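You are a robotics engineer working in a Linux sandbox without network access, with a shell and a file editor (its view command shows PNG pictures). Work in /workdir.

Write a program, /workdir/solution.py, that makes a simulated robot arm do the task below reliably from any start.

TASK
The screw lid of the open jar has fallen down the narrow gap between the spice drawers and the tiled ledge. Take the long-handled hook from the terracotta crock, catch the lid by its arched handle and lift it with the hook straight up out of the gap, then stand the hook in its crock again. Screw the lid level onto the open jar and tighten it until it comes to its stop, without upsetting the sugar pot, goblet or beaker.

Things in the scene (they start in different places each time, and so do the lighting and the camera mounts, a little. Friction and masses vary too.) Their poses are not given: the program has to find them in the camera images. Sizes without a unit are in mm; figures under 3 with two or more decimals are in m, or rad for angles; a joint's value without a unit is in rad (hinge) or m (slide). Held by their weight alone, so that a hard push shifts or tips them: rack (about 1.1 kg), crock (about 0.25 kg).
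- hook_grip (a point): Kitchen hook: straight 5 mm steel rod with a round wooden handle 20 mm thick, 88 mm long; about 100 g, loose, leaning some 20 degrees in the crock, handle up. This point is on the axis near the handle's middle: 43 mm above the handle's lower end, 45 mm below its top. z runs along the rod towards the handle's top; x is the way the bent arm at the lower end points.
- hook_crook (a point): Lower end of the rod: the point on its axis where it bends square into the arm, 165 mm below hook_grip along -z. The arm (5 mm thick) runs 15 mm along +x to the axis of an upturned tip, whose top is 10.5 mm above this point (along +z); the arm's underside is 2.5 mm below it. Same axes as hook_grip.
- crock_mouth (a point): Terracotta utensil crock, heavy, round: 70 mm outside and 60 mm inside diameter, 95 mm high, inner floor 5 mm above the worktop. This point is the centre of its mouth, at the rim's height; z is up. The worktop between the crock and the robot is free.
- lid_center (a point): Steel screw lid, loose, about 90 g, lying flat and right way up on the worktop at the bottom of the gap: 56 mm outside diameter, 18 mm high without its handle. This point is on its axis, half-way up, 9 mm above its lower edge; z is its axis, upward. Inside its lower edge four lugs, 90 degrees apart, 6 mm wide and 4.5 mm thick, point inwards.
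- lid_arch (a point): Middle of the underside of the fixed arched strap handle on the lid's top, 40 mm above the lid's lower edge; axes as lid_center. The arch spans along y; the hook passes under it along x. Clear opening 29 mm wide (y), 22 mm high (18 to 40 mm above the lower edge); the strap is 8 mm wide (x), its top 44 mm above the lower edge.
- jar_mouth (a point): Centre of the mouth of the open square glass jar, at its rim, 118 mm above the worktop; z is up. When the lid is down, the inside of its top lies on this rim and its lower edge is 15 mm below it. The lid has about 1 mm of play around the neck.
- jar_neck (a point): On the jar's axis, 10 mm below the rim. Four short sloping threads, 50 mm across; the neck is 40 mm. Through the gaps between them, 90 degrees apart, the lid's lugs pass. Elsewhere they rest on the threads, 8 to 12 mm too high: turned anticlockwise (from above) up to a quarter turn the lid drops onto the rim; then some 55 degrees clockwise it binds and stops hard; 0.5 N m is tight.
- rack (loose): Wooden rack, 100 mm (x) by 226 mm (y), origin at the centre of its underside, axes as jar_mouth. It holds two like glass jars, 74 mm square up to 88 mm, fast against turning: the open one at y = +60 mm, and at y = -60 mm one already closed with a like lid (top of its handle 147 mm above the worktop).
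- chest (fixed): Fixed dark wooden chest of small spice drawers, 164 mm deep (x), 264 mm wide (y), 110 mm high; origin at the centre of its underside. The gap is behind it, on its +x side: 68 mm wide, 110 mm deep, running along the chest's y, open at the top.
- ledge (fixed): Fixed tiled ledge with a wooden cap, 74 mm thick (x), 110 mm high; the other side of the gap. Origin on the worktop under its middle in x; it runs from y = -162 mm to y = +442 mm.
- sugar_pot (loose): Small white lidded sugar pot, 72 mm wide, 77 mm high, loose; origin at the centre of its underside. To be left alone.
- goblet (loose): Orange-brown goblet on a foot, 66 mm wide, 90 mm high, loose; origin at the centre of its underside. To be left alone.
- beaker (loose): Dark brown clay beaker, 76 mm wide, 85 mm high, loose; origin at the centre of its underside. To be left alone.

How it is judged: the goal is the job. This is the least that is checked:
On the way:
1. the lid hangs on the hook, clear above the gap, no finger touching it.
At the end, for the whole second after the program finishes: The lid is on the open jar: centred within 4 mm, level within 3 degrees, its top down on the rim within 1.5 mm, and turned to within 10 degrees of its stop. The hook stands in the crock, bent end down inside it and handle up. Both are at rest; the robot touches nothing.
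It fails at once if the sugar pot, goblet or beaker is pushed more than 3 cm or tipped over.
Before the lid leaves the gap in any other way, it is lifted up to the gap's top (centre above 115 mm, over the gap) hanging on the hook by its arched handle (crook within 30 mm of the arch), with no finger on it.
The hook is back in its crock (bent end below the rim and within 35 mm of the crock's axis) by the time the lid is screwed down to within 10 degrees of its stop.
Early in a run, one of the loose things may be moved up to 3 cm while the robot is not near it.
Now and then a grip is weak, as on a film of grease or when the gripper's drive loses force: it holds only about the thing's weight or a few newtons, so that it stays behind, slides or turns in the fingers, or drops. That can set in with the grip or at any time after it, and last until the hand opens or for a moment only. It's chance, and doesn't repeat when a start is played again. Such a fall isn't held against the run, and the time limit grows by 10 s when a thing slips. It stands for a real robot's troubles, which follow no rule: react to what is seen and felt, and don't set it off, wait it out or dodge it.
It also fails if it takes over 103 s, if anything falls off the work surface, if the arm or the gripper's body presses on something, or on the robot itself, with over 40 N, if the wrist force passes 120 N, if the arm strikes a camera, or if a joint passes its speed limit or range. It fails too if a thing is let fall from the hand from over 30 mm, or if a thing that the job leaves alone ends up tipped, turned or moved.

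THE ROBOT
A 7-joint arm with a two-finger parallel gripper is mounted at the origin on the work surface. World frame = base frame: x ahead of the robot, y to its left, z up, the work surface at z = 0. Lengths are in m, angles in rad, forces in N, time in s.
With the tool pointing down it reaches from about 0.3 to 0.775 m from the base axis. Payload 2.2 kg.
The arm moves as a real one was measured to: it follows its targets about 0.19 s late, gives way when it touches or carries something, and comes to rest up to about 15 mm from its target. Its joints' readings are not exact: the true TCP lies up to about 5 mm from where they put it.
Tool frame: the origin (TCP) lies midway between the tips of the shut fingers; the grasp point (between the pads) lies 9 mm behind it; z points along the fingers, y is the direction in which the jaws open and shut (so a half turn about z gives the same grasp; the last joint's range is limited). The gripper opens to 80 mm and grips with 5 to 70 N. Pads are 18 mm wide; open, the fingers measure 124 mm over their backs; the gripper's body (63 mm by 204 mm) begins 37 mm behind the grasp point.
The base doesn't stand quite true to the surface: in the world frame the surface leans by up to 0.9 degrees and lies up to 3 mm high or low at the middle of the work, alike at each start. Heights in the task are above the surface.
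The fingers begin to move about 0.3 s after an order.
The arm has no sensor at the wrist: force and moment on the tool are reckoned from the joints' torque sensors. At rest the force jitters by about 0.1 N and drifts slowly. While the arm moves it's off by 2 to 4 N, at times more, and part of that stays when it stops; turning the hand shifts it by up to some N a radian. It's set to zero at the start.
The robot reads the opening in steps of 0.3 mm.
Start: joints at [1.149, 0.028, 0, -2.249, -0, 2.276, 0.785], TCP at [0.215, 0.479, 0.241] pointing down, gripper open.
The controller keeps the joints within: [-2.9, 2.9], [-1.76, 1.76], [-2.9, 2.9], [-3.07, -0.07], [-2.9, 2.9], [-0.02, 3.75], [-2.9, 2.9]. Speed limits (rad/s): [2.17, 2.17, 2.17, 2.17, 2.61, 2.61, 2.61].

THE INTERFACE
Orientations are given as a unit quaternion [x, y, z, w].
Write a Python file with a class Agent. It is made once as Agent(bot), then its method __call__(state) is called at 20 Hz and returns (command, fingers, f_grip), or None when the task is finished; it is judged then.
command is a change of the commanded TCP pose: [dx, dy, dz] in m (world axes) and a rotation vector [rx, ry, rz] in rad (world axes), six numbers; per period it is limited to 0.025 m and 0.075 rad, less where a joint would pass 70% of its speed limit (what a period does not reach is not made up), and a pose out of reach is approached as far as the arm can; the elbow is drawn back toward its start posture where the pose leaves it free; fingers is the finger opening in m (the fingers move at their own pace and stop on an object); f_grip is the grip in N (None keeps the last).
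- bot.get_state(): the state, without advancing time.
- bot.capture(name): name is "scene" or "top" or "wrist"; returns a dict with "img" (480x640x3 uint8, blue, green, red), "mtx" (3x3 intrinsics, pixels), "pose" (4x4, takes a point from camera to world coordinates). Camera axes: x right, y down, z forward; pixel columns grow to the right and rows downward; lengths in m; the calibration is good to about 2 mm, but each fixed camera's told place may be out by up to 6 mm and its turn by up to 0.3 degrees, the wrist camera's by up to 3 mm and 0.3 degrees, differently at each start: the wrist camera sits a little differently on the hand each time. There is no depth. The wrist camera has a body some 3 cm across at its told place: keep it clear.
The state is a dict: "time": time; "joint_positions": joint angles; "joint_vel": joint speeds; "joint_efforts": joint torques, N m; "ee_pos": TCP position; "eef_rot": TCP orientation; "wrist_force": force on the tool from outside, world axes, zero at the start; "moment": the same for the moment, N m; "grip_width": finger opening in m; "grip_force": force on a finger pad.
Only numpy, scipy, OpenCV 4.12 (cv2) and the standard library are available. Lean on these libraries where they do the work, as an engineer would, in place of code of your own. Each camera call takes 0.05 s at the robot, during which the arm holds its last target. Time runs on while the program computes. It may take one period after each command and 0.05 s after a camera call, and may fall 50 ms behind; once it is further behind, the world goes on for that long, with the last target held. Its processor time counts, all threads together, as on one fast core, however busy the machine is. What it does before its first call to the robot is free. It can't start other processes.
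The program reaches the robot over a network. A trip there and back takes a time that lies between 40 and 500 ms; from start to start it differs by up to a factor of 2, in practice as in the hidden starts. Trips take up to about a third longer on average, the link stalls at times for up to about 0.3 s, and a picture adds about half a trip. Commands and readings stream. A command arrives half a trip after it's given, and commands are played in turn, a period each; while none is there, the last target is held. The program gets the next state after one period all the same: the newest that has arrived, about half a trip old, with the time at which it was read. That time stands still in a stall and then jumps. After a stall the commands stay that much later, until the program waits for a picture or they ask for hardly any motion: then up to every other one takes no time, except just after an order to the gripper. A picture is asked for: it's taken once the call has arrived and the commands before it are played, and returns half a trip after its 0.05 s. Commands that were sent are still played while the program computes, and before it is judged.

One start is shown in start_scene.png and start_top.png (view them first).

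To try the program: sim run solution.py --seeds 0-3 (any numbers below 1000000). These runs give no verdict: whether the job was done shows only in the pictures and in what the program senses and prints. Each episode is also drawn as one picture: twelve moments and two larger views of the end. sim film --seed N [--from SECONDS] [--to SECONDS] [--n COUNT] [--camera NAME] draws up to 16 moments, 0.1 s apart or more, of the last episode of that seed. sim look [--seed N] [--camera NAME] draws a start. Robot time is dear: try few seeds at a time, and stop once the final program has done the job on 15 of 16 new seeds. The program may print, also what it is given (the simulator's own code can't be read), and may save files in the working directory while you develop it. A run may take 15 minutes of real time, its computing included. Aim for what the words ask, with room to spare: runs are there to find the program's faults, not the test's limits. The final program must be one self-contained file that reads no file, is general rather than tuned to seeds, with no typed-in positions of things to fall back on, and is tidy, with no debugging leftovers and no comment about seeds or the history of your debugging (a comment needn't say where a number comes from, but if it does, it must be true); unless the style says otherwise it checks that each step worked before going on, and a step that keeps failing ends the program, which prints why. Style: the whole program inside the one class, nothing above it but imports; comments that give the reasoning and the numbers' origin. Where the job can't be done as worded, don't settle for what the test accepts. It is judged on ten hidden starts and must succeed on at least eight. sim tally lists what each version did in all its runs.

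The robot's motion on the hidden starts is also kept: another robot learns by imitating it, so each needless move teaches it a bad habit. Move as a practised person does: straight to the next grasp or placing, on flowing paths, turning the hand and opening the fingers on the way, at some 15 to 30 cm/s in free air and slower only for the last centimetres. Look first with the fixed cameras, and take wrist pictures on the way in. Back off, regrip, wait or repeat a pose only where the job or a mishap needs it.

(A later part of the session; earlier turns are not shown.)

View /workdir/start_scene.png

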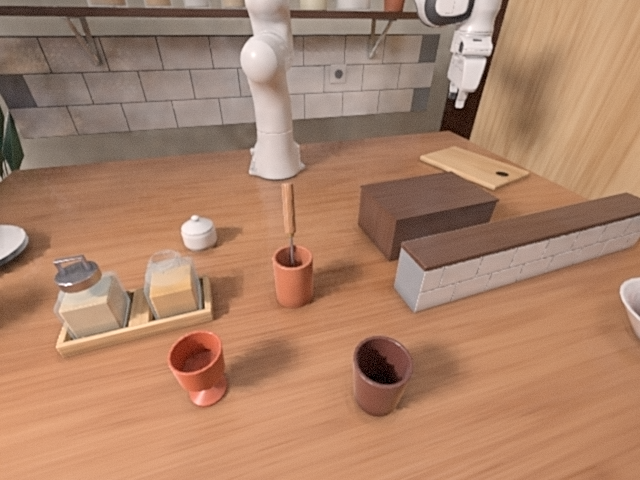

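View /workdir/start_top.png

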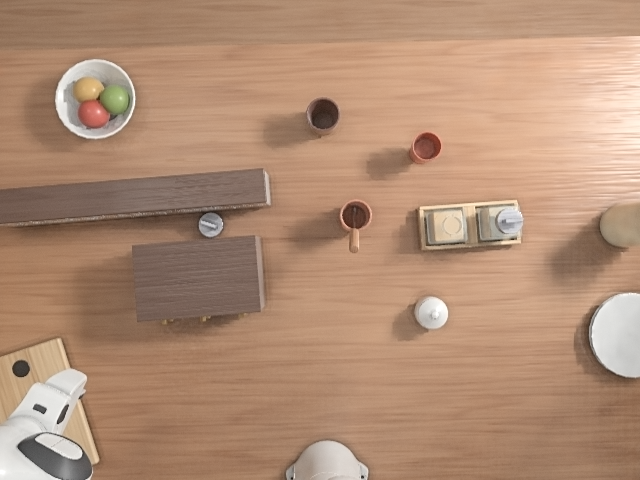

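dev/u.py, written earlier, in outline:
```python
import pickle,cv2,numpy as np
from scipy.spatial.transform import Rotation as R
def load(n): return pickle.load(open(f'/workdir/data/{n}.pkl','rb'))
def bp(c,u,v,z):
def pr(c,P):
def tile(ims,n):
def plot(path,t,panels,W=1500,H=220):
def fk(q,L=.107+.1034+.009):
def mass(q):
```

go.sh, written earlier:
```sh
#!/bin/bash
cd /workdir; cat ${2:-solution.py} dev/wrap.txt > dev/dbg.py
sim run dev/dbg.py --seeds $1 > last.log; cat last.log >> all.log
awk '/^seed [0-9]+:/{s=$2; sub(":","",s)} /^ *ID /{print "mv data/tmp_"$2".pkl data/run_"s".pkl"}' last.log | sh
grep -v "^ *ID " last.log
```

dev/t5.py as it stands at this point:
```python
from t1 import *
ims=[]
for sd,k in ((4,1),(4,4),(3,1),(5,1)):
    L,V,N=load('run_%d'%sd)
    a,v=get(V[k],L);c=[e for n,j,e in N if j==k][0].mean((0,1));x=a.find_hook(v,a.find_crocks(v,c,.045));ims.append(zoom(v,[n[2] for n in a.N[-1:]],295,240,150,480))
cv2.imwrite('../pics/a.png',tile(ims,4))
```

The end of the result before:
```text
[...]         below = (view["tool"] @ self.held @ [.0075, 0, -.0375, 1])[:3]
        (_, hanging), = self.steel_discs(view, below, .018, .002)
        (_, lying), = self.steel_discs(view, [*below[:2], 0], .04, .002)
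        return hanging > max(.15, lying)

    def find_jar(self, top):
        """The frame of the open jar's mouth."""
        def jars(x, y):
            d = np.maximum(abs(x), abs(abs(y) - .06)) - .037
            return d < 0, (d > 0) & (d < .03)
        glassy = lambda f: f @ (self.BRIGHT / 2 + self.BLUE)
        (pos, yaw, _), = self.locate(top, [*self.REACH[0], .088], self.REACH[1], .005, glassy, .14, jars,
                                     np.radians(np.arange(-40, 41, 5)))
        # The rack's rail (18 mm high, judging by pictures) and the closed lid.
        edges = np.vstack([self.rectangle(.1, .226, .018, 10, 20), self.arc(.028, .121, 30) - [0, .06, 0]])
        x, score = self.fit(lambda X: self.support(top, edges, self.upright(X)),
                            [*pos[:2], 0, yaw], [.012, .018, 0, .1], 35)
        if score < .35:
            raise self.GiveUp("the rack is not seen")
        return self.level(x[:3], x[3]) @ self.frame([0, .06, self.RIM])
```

```bash
cd /workdir && grep lid_hangs last.log; md5sum solution.py; sim run solution.py --seeds 100-103 | tee -a final.log
```

```text
    13.46   lid_hangs True L0.43 L0.22 
    18.48   lid_hangs False L0.09 L0.11 
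    13.49   lid_hangs True L0.36 L0.20 
    18.59   lid_hangs False L0.05 L0.04 
    13.69   lid_hangs True L0.51 L0.24 
    18.88   lid_hangs False L0.07 L0.10 
8dbeff300e09fe06ab98cbe85e718297  solution.py
seed 100: ran (38.14 s, 0.7 s of it while the program computed)
  peaks (forces smoothed over 0.04 s; joint_speed as a share of its limit): {'wrist_N': 11.83, 'joint_speed': 0.53}
  printed:
    Done, by way of: take_hook x1, catch_lid x1, lay_lid x1, return_hook x1, take_lid x1, seat_lid x1, tighten x1.
seed 101: ran (38.55 s, 0.64 s of it while the program computed)
  peaks (forces smoothed over 0.04 s; joint_speed as a share of its limit): {'wrist_N': 13.39, 'joint_speed': 0.53}
  printed:
    Done, by way of: take_hook x1, catch_lid x1, lay_lid x1, return_hook x1, take_lid x1, seat_lid x1, tighten x1.
seed 102: ran (40.09 s, 0.72 s of it while the program computed)
  peaks (forces smoothed over 0.04 s; joint_speed as a share of its limit): {'wrist_N': 11.83, 'joint_speed': 0.49}
  printed:
    Done, by way of: take_hook x1, catch_lid x1, lay_lid x1, return_hook x1, take_lid x1, seat_lid x1, tighten x1.
seed 103: ran (43.48 s, 0.82 s of it while the program computed)
  peaks (forces smoothed over 0.04 s; joint_speed as a share of its limit): {'wrist_N': 11.47, 'joint_speed': 0.67}
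  printed:
    The grip has weakened at 26.2 s.
    The grip has weakened at 32.8 s.
    Done, by way of: take_hook x1, catch_lid x1, lay_lid x1, return_hook x1, take_lid x2, seat_lid x2, put_lid_down x1, tighten x1.
seed 100 drawn, picture: /workdir/pics/film_84_100.png
seed 101 drawn, picture: /workdir/pics/film_84_101.png
seed 102 drawn, picture: /workdir/pics/film_84_102.png
seed 103 drawn, picture: /workdir/pics/film_84_103.png
4 run
```

```bash
cd /workdir && cat > dev/ends.py <<'P'
import cv2,sys,glob,numpy as np
from u import tile
ims=[]
for sd in sys.argv[1:]:
    f=sorted(glob.glob('../pics/film_*_%s.png'%sd),key=lambda x:int(x.split('_')[1]))[-1];im=cv2.imread(f)
    end=im[675:];mid=np.hstack([im[225:450,:900],im[450:675,900:]])
    o=np.vstack([mid,end]);cv2.putText(o,sd,(500,260),0,1,(255,255,255),2);ims.append(cv2.resize(o,None,fx=.8,fy=.8,interpolation=cv2.INTER_AREA))
cv2.imwrite('../pics/a.png',tile(ims,2))
P
cd dev; python3 ends.py 100 101 102 103; cd ..; sim tally | tail -1
```

View /workdir/pics/a.png

```text
version 16, solution.py as it stands: 4 runs, on seeds 100-103; peak wrist force 13 N, highest fall 0 mm, largest shift of a thing to be left alone 0 mm
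```

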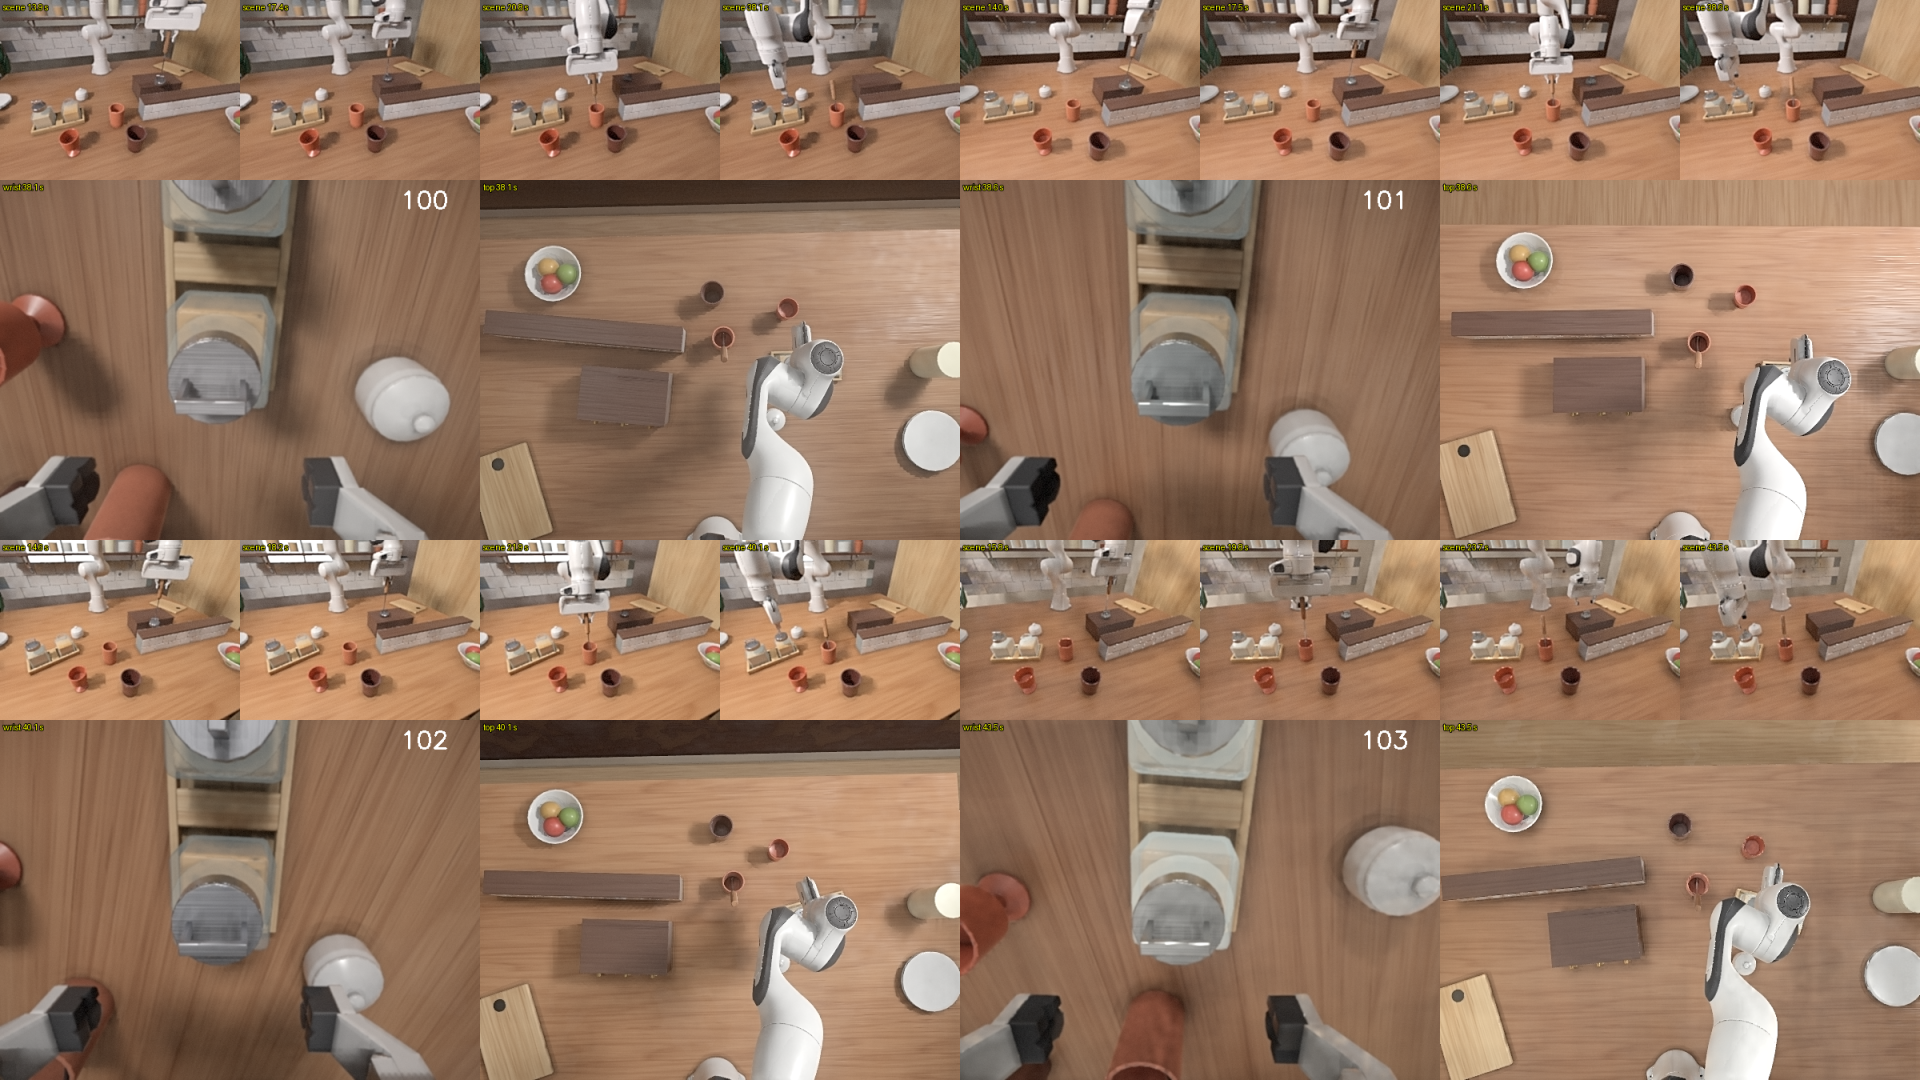

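```bash
cd /workdir && sim run solution.py --seeds 104-107 | tee -a final.log | grep -v drawn; cd dev; python3 ends.py 104 105 106 107; cd ..; sim tally | tail -1
```

View /workdir/pics/a.png

```text
seed 104: ran (44.3 s, 0.88 s of it while the program computed)
  peaks (forces smoothed over 0.04 s; joint_speed as a share of its limit): {'wrist_N': 11.6, 'joint_speed': 0.59}
  printed:
    The grip has weakened at 6.0 s.
    The grip has weakened at 26.5 s.
    Done, by way of: take_hook x1, catch_lid x1, lay_lid x1, return_hook x1, take_lid x2, seat_lid x2, put_lid_down x1, tighten x1.
seed 105: ran (40.1 s, 1.43 s of it while the program computed)
  peaks (forces smoothed over 0.04 s; joint_speed as a share of its limit): {'wrist_N': 12.03, 'joint_speed': 0.53}
  printed:
    Done, by way of: take_hook x1, catch_lid x1, lay_lid x1, return_hook x1, take_lid x1, seat_lid x1, tighten x1.
seed 106: ran (39.15 s, 1.03 s of it while the program computed)
  peaks (forces smoothed over 0.04 s; joint_speed as a share of its limit): {'wrist_N': 10.69, 'joint_speed': 0.6}
  printed:
    Done, by way of: take_hook x1, catch_lid x1, lay_lid x1, return_hook x1, take_lid x1, seat_lid x1, tighten x1.
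seed 107: ran (38.28 s, 1.16 s of it while the program computed)
  peaks (forces smoothed over 0.04 s; joint_speed as a share of its limit): {'wrist_N': 11.16, 'joint_speed': 0.61}
  printed:
    Done, by way of: take_hook x1, catch_lid x1, lay_lid x1, return_hook x1, take_lid x1, seat_lid x1, tighten x1.
4 run
version 16, solution.py as it stands: 8 runs, on seeds 100-107; peak wrist force 13 N, highest fall 0 mm, largest shift of a thing to be left alone 0 mm
```

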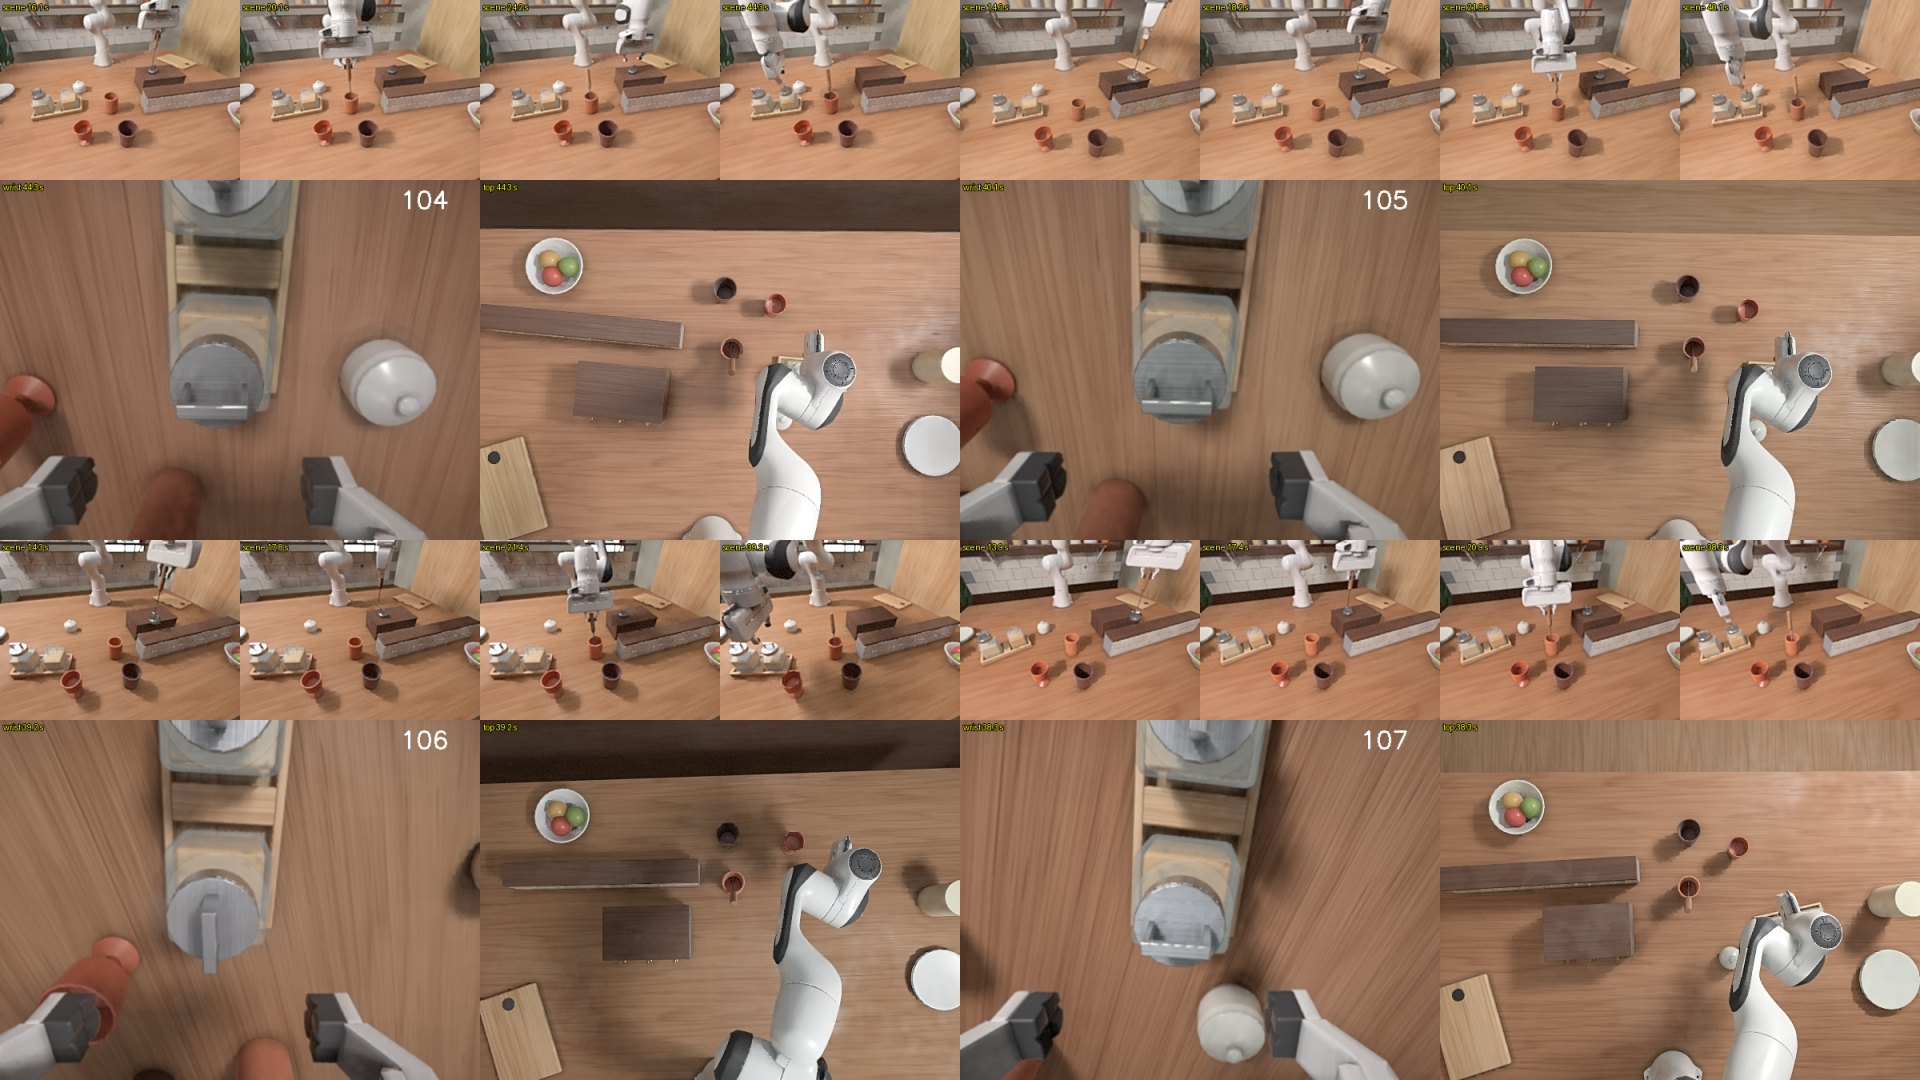

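```bash
cd /workdir && sim run solution.py --seeds 108-111 | tee -a final.log | grep -v drawn; cd dev; python3 ends.py 108 109 110 111; cd ..; sim tally | tail -1
```

View /workdir/pics/a.png

```text
seed 108: ran (25.69 s, 0.8 s of it while the program computed)
  peaks (forces smoothed over 0.04 s; joint_speed as a share of its limit): {'wrist_N': 5.86, 'joint_speed': 0.52}
  printed:
    Giving up: the rack is not seen
seed 109: ran (40.89 s, 0.74 s of it while the program computed)
  peaks (forces smoothed over 0.04 s; joint_speed as a share of its limit): {'wrist_N': 11.75, 'joint_speed': 0.67}
  printed:
    Done, by way of: take_hook x1, catch_lid x1, lay_lid x1, return_hook x1, take_lid x1, seat_lid x1, tighten x1.
seed 110: ran (30.9 s, 1.47 s of it while the program computed)
  peaks (forces smoothed over 0.04 s; joint_speed as a share of its limit): {'wrist_N': 5.56, 'joint_speed': 0.64}
  printed:
    Giving up: take_hook keeps failing
seed 111: ran (37.68 s, 1.1 s of it while the program computed)
  peaks (forces smoothed over 0.04 s; joint_speed as a share of its limit): {'wrist_N': 13.5, 'joint_speed': 0.57}
  printed:
    Done, by way of: take_hook x1, catch_lid x1, lay_lid x1, return_hook x1, take_lid x1, seat_lid x1, tighten x1.
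4 run
version 16, solution.py as it stands: 12 runs, on seeds 100-111; peak wrist force 14 N, highest fall 0 mm, largest shift of a thing to be left alone 0 mm
```

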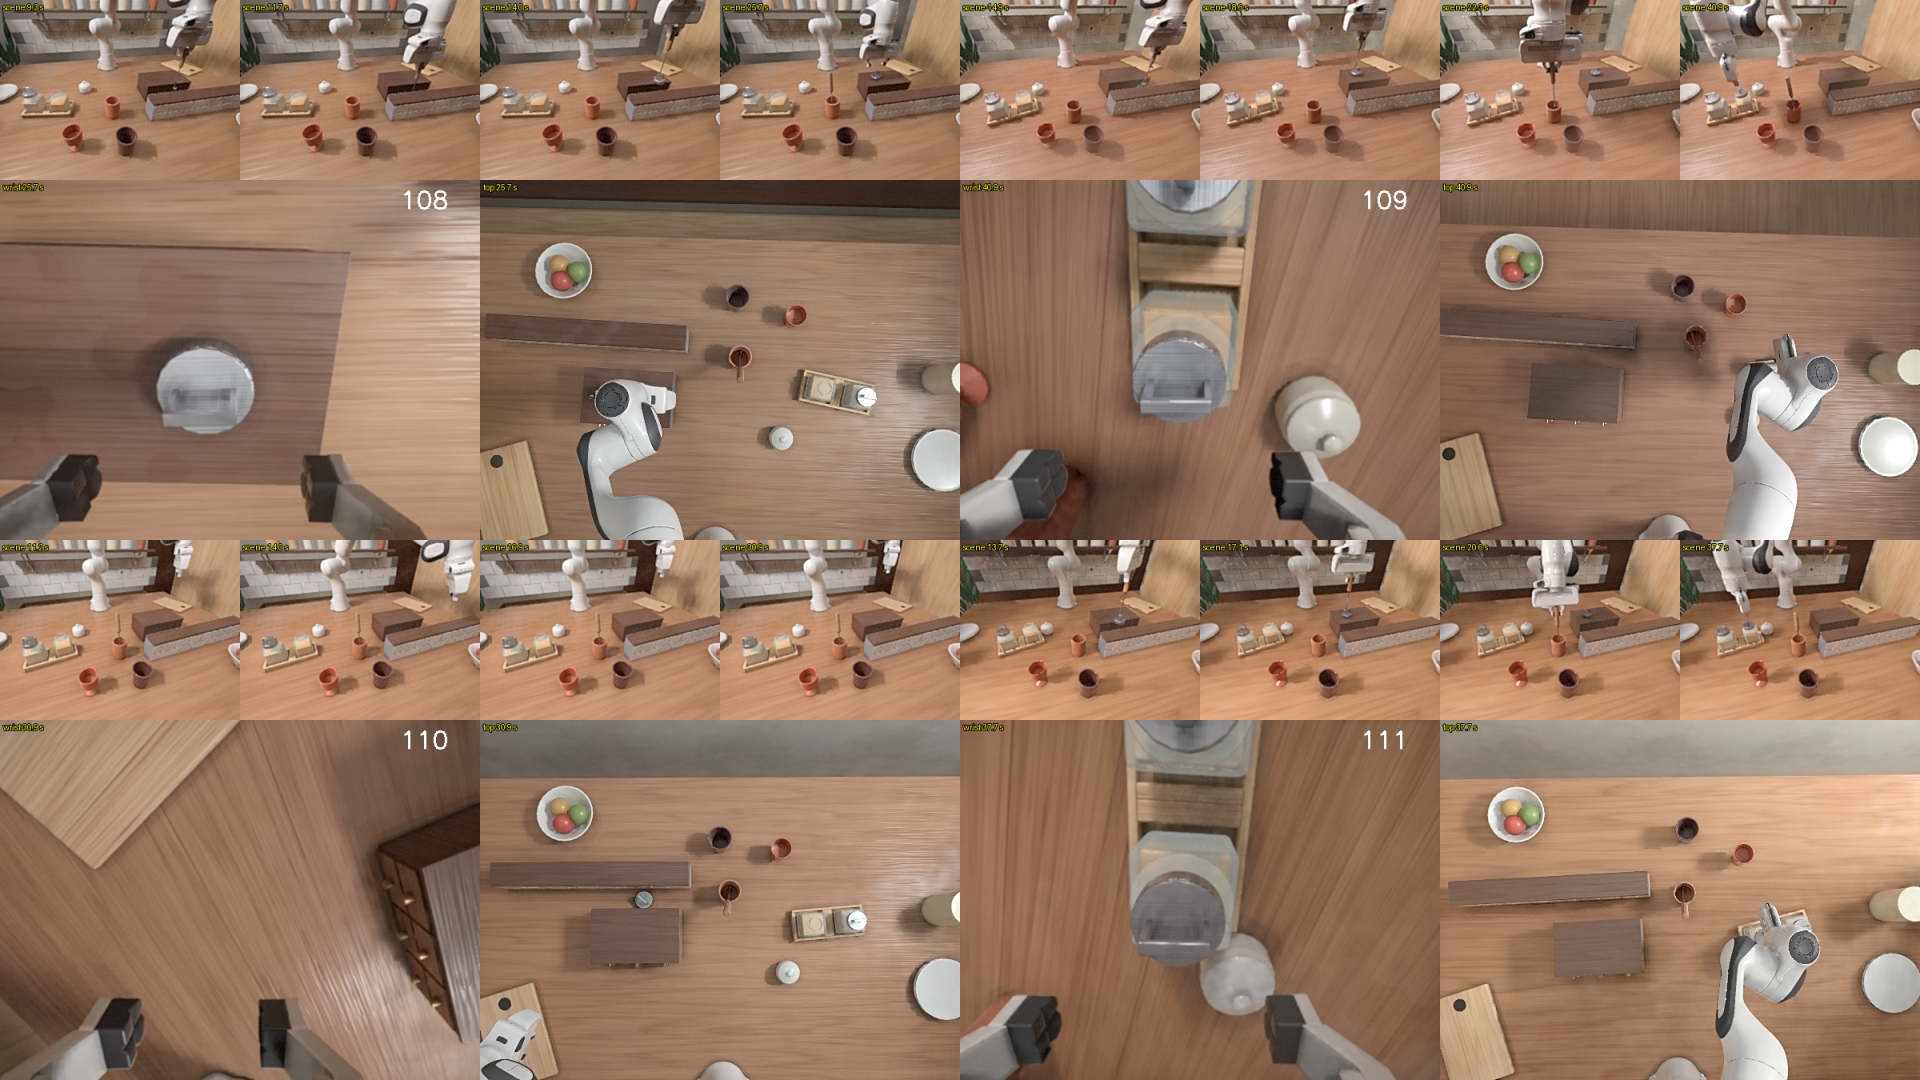

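```bash
cd /workdir && cat dev/cap.py; ./go.sh 108 | cut -c1-200 | tail -6; sim help 2>&1 | head -20; grep -n "start_" dev/*.py dev/*.sh *.sh 2>/dev/null | head
```

```text
import numpy as np, pickle, zlib
class Agent:
    def __init__(s, bot):
        s.bot=bot
    def __call__(s, st):
        d={'st':st}
        for c in ['top','scene','wrist']:
            d[c]=s.bot.capture(c)
        n='%08x'%zlib.crc32(d['top']['pose'].tobytes())
        pickle.dump(d,open('/workdir/data/tmp_%s.pkl'%n,'wb'))
        print('ID',n)
        return None
    21.69 return_hook -> take_lid 
    23.85   find_crocks ([ 0.5991 -0.0645 -0.    ]) L0.35 0.74 
    23.85   find_hook [ 0.5991 -0.0645 -0.      3.0588  0.4216 -0.0154] 0.62 0.57 
    Giving up: the rack is not seen
seed 108 drawn, picture: /workdir/pics/film_93_108.png
1 run
usage: sim [-h] {run,look,film,tally} ...
sim: error: argument op: invalid choice: 'help' (choose from 'run', 'look', 'film', 'tally')
dev/mont.py:2:D=[pickle.load(open(f'data/start_{i}.pkl','rb')) for i in range(20)]
dev/v1.py:34:    c=v.digest(load(f'start_{i}')['top']);t=time.process_time()
dev/v2.py:43:    c=v.digest(load(f'start_{i}')['top']);t=time.process_time()
dev/z.py:2:D=[pickle.load(open(f'data/start_{i}.pkl','rb')) for i in range(20)]
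inj.sh:5:plan={'%08x'%zlib.crc32(pickle.load(open('data/start_%d.pkl'%k,'rb'))['top']['pose'].tobytes()):v for k,v in eval(sys.argv[1]).items()}
```

```bash
cd /workdir && cat > cap.sh <<'P'
#!/bin/bash
cd /workdir; sim run dev/cap.py --seeds $1 > cap.log
awk '/^seed [0-9]+:/{s=$2; sub(":","",s)} /^ *ID /{print "mv data/tmp_"$2".pkl data/start_"s".pkl"}' cap.log | sh; tail -1 cap.log
P
chmod +x cap.sh; ./cap.sh 110; ./cap.sh 200-239; cd dev; cat > st.py <<'P'
from u import *
import sys,glob,time
class B:
    def capture(s,n): return dict(s.v)
    def get_state(s): return s.st
g={};exec(open(sys.argv[1]).read(),g);A=g['Agent']
def mk(v,st):
    b=B();b.v=v;b.st=st;a=A(b);a.ref=np.eye(4);a.sc=[];F=A.fit
    def fit(*x,**k):
        r=F(*x,**k);a.sc.append('%.2f'%r[1]);return r
    a.fit=fit;Lc=a.locate
    def loc(*x,**k):
        r=Lc(*x,**k);a.sc.append('['+' '.join('%.2f'%p[2] for p in r)+']');return r
    a.locate=loc
    return a,a.look('top')
ims=[]
for sd in sorted(int(f.split('_')[1][:-4]) for f in glob.glob('../data/start_*.pkl')):
    if len(sys.argv)>2 and not int(sys.argv[2])<=sd<=int(sys.argv[3]): continue
    d=load('start_%d'%sd);a,top=mk(d['top'],d['st']);E=[];P=lambda T,e:e@T[:3,:3].T+T[:3,3];t=time.process_time();msg=''
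    try:
        a.gap,spot=a.find_gap(top);lid=a.fit_lid(top,spot,.006);E+=[P(a.gap,a.rectangle(.164,.264,.11,10,14)-[.116,0,0]),P(lid,a.rectangle(.008,.036,.044,3,12))];a.sc.append('|')
        cr=a.find_crocks(top,*a.REACH,count=3);st=a.find_hook(top,cr);a.sc.append('|');T=a.leaning(st[None])[0];E+=[P(T,np.vstack(a.hook_edges(top,T))),a.arc(.035,.095,20)+st[:3]]
        msg+=str(st[:2]);j=a.find_jar(top);E+=[P(j,a.rectangle(.1,.226,-.1,10,20)-[0,.06,0]),P(j,a.arc(.02,0,12))];msg+=str(j[:2,3])
    except Exception as e: msg+=repr(e)
    print(sd,'%.2f'%(time.process_time()-t),*a.sc,msg)
    im=d['top']['img'].copy()
    for e in E:
        for p in pr(d['top'],e.mean(1)): cv2.circle(im,tuple(np.int32(p*16)),12,(0,255,0),-1,cv2.LINE_AA,4)
    im=cv2.resize(im[90:400,60:600],None,fx=.72,fy=.72,interpolation=cv2.INTER_AREA);cv2.putText(im,str(sd),(5,215),0,.6,(255,255,255),2);ims.append(im)
cv2.imwrite('../pics/a.png',tile(ims,5))
P
python3 st.py ../solution.py 100 300
```

View /workdir/pics/a.png

```text
1 run
40 run
110 0.22 [0.39 0.22 0.21 0.19] [0.39] 0.72 0.77 | [0.41 0.27 0.20] 0.76 0.75 0.68 0.70 | [0.39] 0.78 [0.794  0.4892][ 0.4789 -0.2603]
200 0.21 [0.40 0.20 0.18 0.17] [0.40] 0.68 0.79 | [0.41 0.31 0.10] 0.77 0.75 0.27 0.68 | [0.35] 0.78 [ 0.584  -0.0447][ 0.502  -0.2456]
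201 0.21 [0.43 0.22 0.20 0.20] [0.43] 0.76 0.81 | [0.32 0.32 0.12] 0.72 0.69 0.33 0.64 | [0.40] 0.78 [ 0.5855 -0.059 ][ 0.5104 -0.3072]
202 0.21 [0.47 0.22 0.22 0.22] [0.48] 0.77 0.77 | [0.36 0.24 0.12] 0.69 0.72 0.36 0.60 | [0.61] 0.74 [ 0.5905 -0.0462][ 0.5322 -0.2857]
203 0.21 [0.39 0.19 0.19 0.18] [0.39] 0.74 0.80 | [0.37 0.25 0.10] 0.73 0.68 0.36 0.53 | [0.56] 0.73 [ 0.6071 -0.0698][ 0.5284 -0.2384]
204 0.21 [0.40 0.22 0.21 0.20] [0.40] 0.73 0.84 | [0.39 0.29 0.10] 0.73 0.73 0.26 0.70 | [0.42] 0.79 [ 0.6152 -0.0703][ 0.5122 -0.299 ]
205 0.21 [0.38 0.19 0.19 0.17] [0.39] 0.73 0.82 | [0.36 0.27 0.09] 0.69 0.63 0.25 0.51 | [0.53] 0.74 [ 0.609  -0.0591][ 0.5093 -0.2414]
206 0.21 [0.34 0.18 0.16 0.16] [0.34] 0.72 0.78 | [0.33 0.17 0.10] 0.74 0.71 0.30 0.67 | [0.33] 0.79 [ 0.6279 -0.0348][ 0.5527 -0.3012]
207 0.21 [0.35 0.20 0.19 0.19] [0.35] 0.75 0.69 | [0.41 0.34 0.10] 0.76 0.75 0.30 0.71 | [0.44] 0.78 [ 0.5751 -0.0222][ 0.5357 -0.269 ]
208 0.20 [0.36 0.22 0.18 0.18] [0.36] 0.71 0.80 | [0.42 0.29 0.11] 0.73 0.72 0.33 0.63 | [0.38] 0.74 [ 0.6265 -0.0652][ 0.4831 -0.2921]
209 0.20 [0.45 0.19 0.18 0.18] [0.45] 0.77 0.79 | [0.30 0.15 0.14] 0.73 0.65 0.38 0.75 | [0.47] 0.74 [ 0.6257 -0.0788][ 0.4952 -0.2928]
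210 0.21 [0.37 0.20 0.17 0.17] [0.37] 0.77 0.82 | [0.44 0.41 0.10] 0.78 0.74 0.80 0.69 | [0.43] 0.81 [ 0.625  -0.0615][ 0.5745 -0.2537]
211 0.21 [0.42 0.22 0.21 0.20] [0.41] 0.70 0.81 | [0.32 0.21 0.12] 0.71 0.64 0.32 0.62 | [0.59] 0.72 [ 0.6188 -0.0073][ 0.5358 -0.26  ]
212 0.20 [0.34 0.19 0.18 0.15] [0.35] 0.65 0.84 | [0.34 0.19 0.09] 0.72 0.70 0.30 0.68 | [0.45] 0.73 [ 0.6159 -0.0176][ 0.5251 -0.2694]
213 0.21 [0.37 0.18 0.18 0.18] [0.36] 0.70 0.72 | [0.28 0.12 0.09] 0.70 0.64 0.30 0.70 | [0.38] 0.77 [ 0.5994 -0.0517][ 0.491  -0.2792]
214 0.21 [0.32 0.18 0.18 0.17] [0.32] 0.66 0.78 | [0.33 0.19 0.07] 0.73 0.65 0.30 0.58 | [0.42] 0.72 [ 0.5838 -0.0565][ 0.5482 -0.2605]
215 0.21 [0.40 0.21 0.20 0.20] [0.40] 0.69 0.78 | [0.42 0.23 0.12] 0.76 0.70 0.36 0.68 | [0.52] 0.82 [ 0.6372 -0.0753][ 0.494  -0.2594]
216 0.21 [0.48 0.25 0.22 0.22] [0.48] 0.72 0.75 | [0.33 0.24 0.16] 0.71 0.70 0.44 0.78 | [0.65] 0.77 [ 0.5884 -0.0411][ 0.5368 -0.2615]
217 0.20 [0.35 0.20 0.17 0.17] [0.35] 0.66 0.82 | [0.33 0.28 0.08] 0.73 0.71 0.32 0.57 | [0.36] 0.75 [ 0.6309 -0.0156][ 0.5397 -0.2452]
218 0.21 [0.44 0.23 0.21 0.20] [0.44] 0.76 0.80 | [0.35 0.19 0.10] 0.73 0.73 0.34 0.66 | [0.49] 0.80 [ 0.5874 -0.0261][ 0.5203 -0.2453]
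219 0.21 [0.34 0.19 0.18 0.17] [0.35] 0.72 0.75 | [0.28 0.10 0.10] 0.72 0.30 0.64 0.58 | [0.37] 0.77 [ 0.5871 -0.0717][ 0.5345 -0.2401]
220 0.21 [0.38 0.21 0.20 0.20] [0.39] 0.68 0.78 | [0.25 0.18 0.13] 0.62 0.61 0.39 0.60 | [0.60] 0.72 [ 0.6316 -0.0572][ 0.542  -0.2842]
221 0.21 [0.33 0.20 0.18 0.16] [0.34] 0.68 0.73 | [0.32 0.12 0.11] 0.75 0.64 0.34 0.71 | [0.40] 0.74 [ 0.5771 -0.0746][ 0.5045 -0.2924]
222 0.21 [0.44 0.22 0.22 0.20] [0.43] 0.72 0.82 | [0.24 0.16 0.10] 0.68 0.67 0.32 0.59 | [0.48] 0.78 [ 0.6221 -0.0631][ 0.5137 -0.3058]
223 0.21 [0.40 0.21 0.20 0.19] [0.40] 0.69 0.80 | [0.36 0.30 0.13] 0.76 0.72 0.34 0.55 | [0.46] 0.79 [ 0.6336 -0.0278][ 0.5787 -0.2642]
224 0.21 [0.36 0.18 0.17 0.17] [0.36] 0.69 0.77 | [0.30 0.16 0.09] 0.70 0.66 0.31 0.57 | [0.41] 0.77 [ 0.6245 -0.0031][ 0.5246 -0.2667]
225 0.20 [0.43 0.20 0.20 0.18] [0.43] 0.73 0.86 | [0.39 0.25 0.10] 0.76 0.70 0.33 0.74 | [0.42] 0.77 [ 0.6404 -0.0098][ 0.5187 -0.2711]
226 0.20 [0.38 0.20 0.19 0.19] [0.38] 0.71 0.70 | [0.26 0.19 0.11] 0.71 0.72 0.38 0.49 | [0.57] 0.71 [ 0.63   -0.0111][ 0.5505 -0.2985]
227 0.21 [0.41 0.22 0.21 0.19] [0.41] 0.75 0.81 | [0.32 0.15 0.14] 0.75 0.73 0.42 0.61 | [0.48] 0.80 [ 0.5953 -0.0424][ 0.5278 -0.2857]
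228 0.20 [0.33 0.19 0.18 0.17] [0.33] 0.71 0.78 | [0.45 0.25 0.07] 0.79 0.75 0.29 0.61 | [0.38] 0.73 [ 0.623  -0.0281][ 0.5399 -0.3125]
229 0.15 [0.46 0.25 0.21 0.21] [0.46] 0.73 0.82 | [0.24 0.14 0.13] 0.64 0.39 0.39 0.31 | TypeError("'NoneType' object is not subscriptable")
230 0.21 [0.40 0.21 0.21 0.21] [0.39] 0.69 0.81 | [0.39 0.27 0.13] 0.74 0.72 0.39 0.77 | [0.47] 0.75 [ 0.6064 -0.0585][ 0.5413 -0.276 ]
231 0.20 [0.33 0.21 0.20 0.20] [0.33] 0.66 0.81 | [0.32 0.14 0.10] 0.74 0.67 0.28 0.61 | [0.39] 0.71 [ 0.5987 -0.01  ][ 0.5094 -0.2949]
232 0.21 [0.37 0.20 0.19 0.18] [0.37] 0.74 0.72 | [0.36 0.29 0.11] 0.73 0.66 0.27 0.67 | [0.54] 0.72 [ 0.5802 -0.0177][ 0.4943 -0.2617]
233 0.21 [0.45 0.22 0.20 0.18] [0.45] 0.76 0.78 | [0.38 0.29 0.09] 0.75 0.79 0.33 0.63 | [0.48] 0.79 [ 0.5989 -0.0073][ 0.5367 -0.2705]
234 0.21 [0.44 0.21 0.20 0.18] [0.44] 0.76 0.75 | [0.34 0.29 0.13] 0.72 0.70 0.39 0.64 | [0.42] 0.79 [ 0.5847 -0.0075][ 0.5019 -0.2643]
235 0.20 [0.34 0.20 0.19 0.19] [0.34] 0.75 0.47 | [0.36 0.17 0.10] 0.75 0.78 0.27 0.68 | [0.40] 0.75 [ 0.6019 -0.0036][ 0.5682 -0.2952]
236 0.22 [0.47 0.23 0.22 0.22] [0.48] 0.73 0.73 | [0.41 0.33 0.16] 0.75 0.72 0.45 0.74 | [0.53] 0.78 [ 0.5888 -0.0345][ 0.5135 -0.2961]
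237 0.21 [0.40 0.23 0.22 0.21] [0.40] 0.70 0.87 | [0.48 0.24 0.10] 0.78 0.71 0.31 0.70 | [0.45] 0.71 [ 0.6022 -0.0433][ 0.5104 -0.2825]
238 0.22 [0.47 0.23 0.21 0.21] [0.46] 0.79 0.74 | [0.32 0.21 0.11] 0.73 0.73 0.35 0.54 | [0.66] 0.75 [ 0.5963 -0.0238][ 0.5509 -0.2523]
239 0.21 [0.38 0.20 0.17 0.17] [0.38] 0.74 0.83 | [0.37 0.35 0.09] 0.71 0.72 0.34 0.50 | [0.54] 0.67 [ 0.6422 -0.0287][ 0.506  -0.2765]
```

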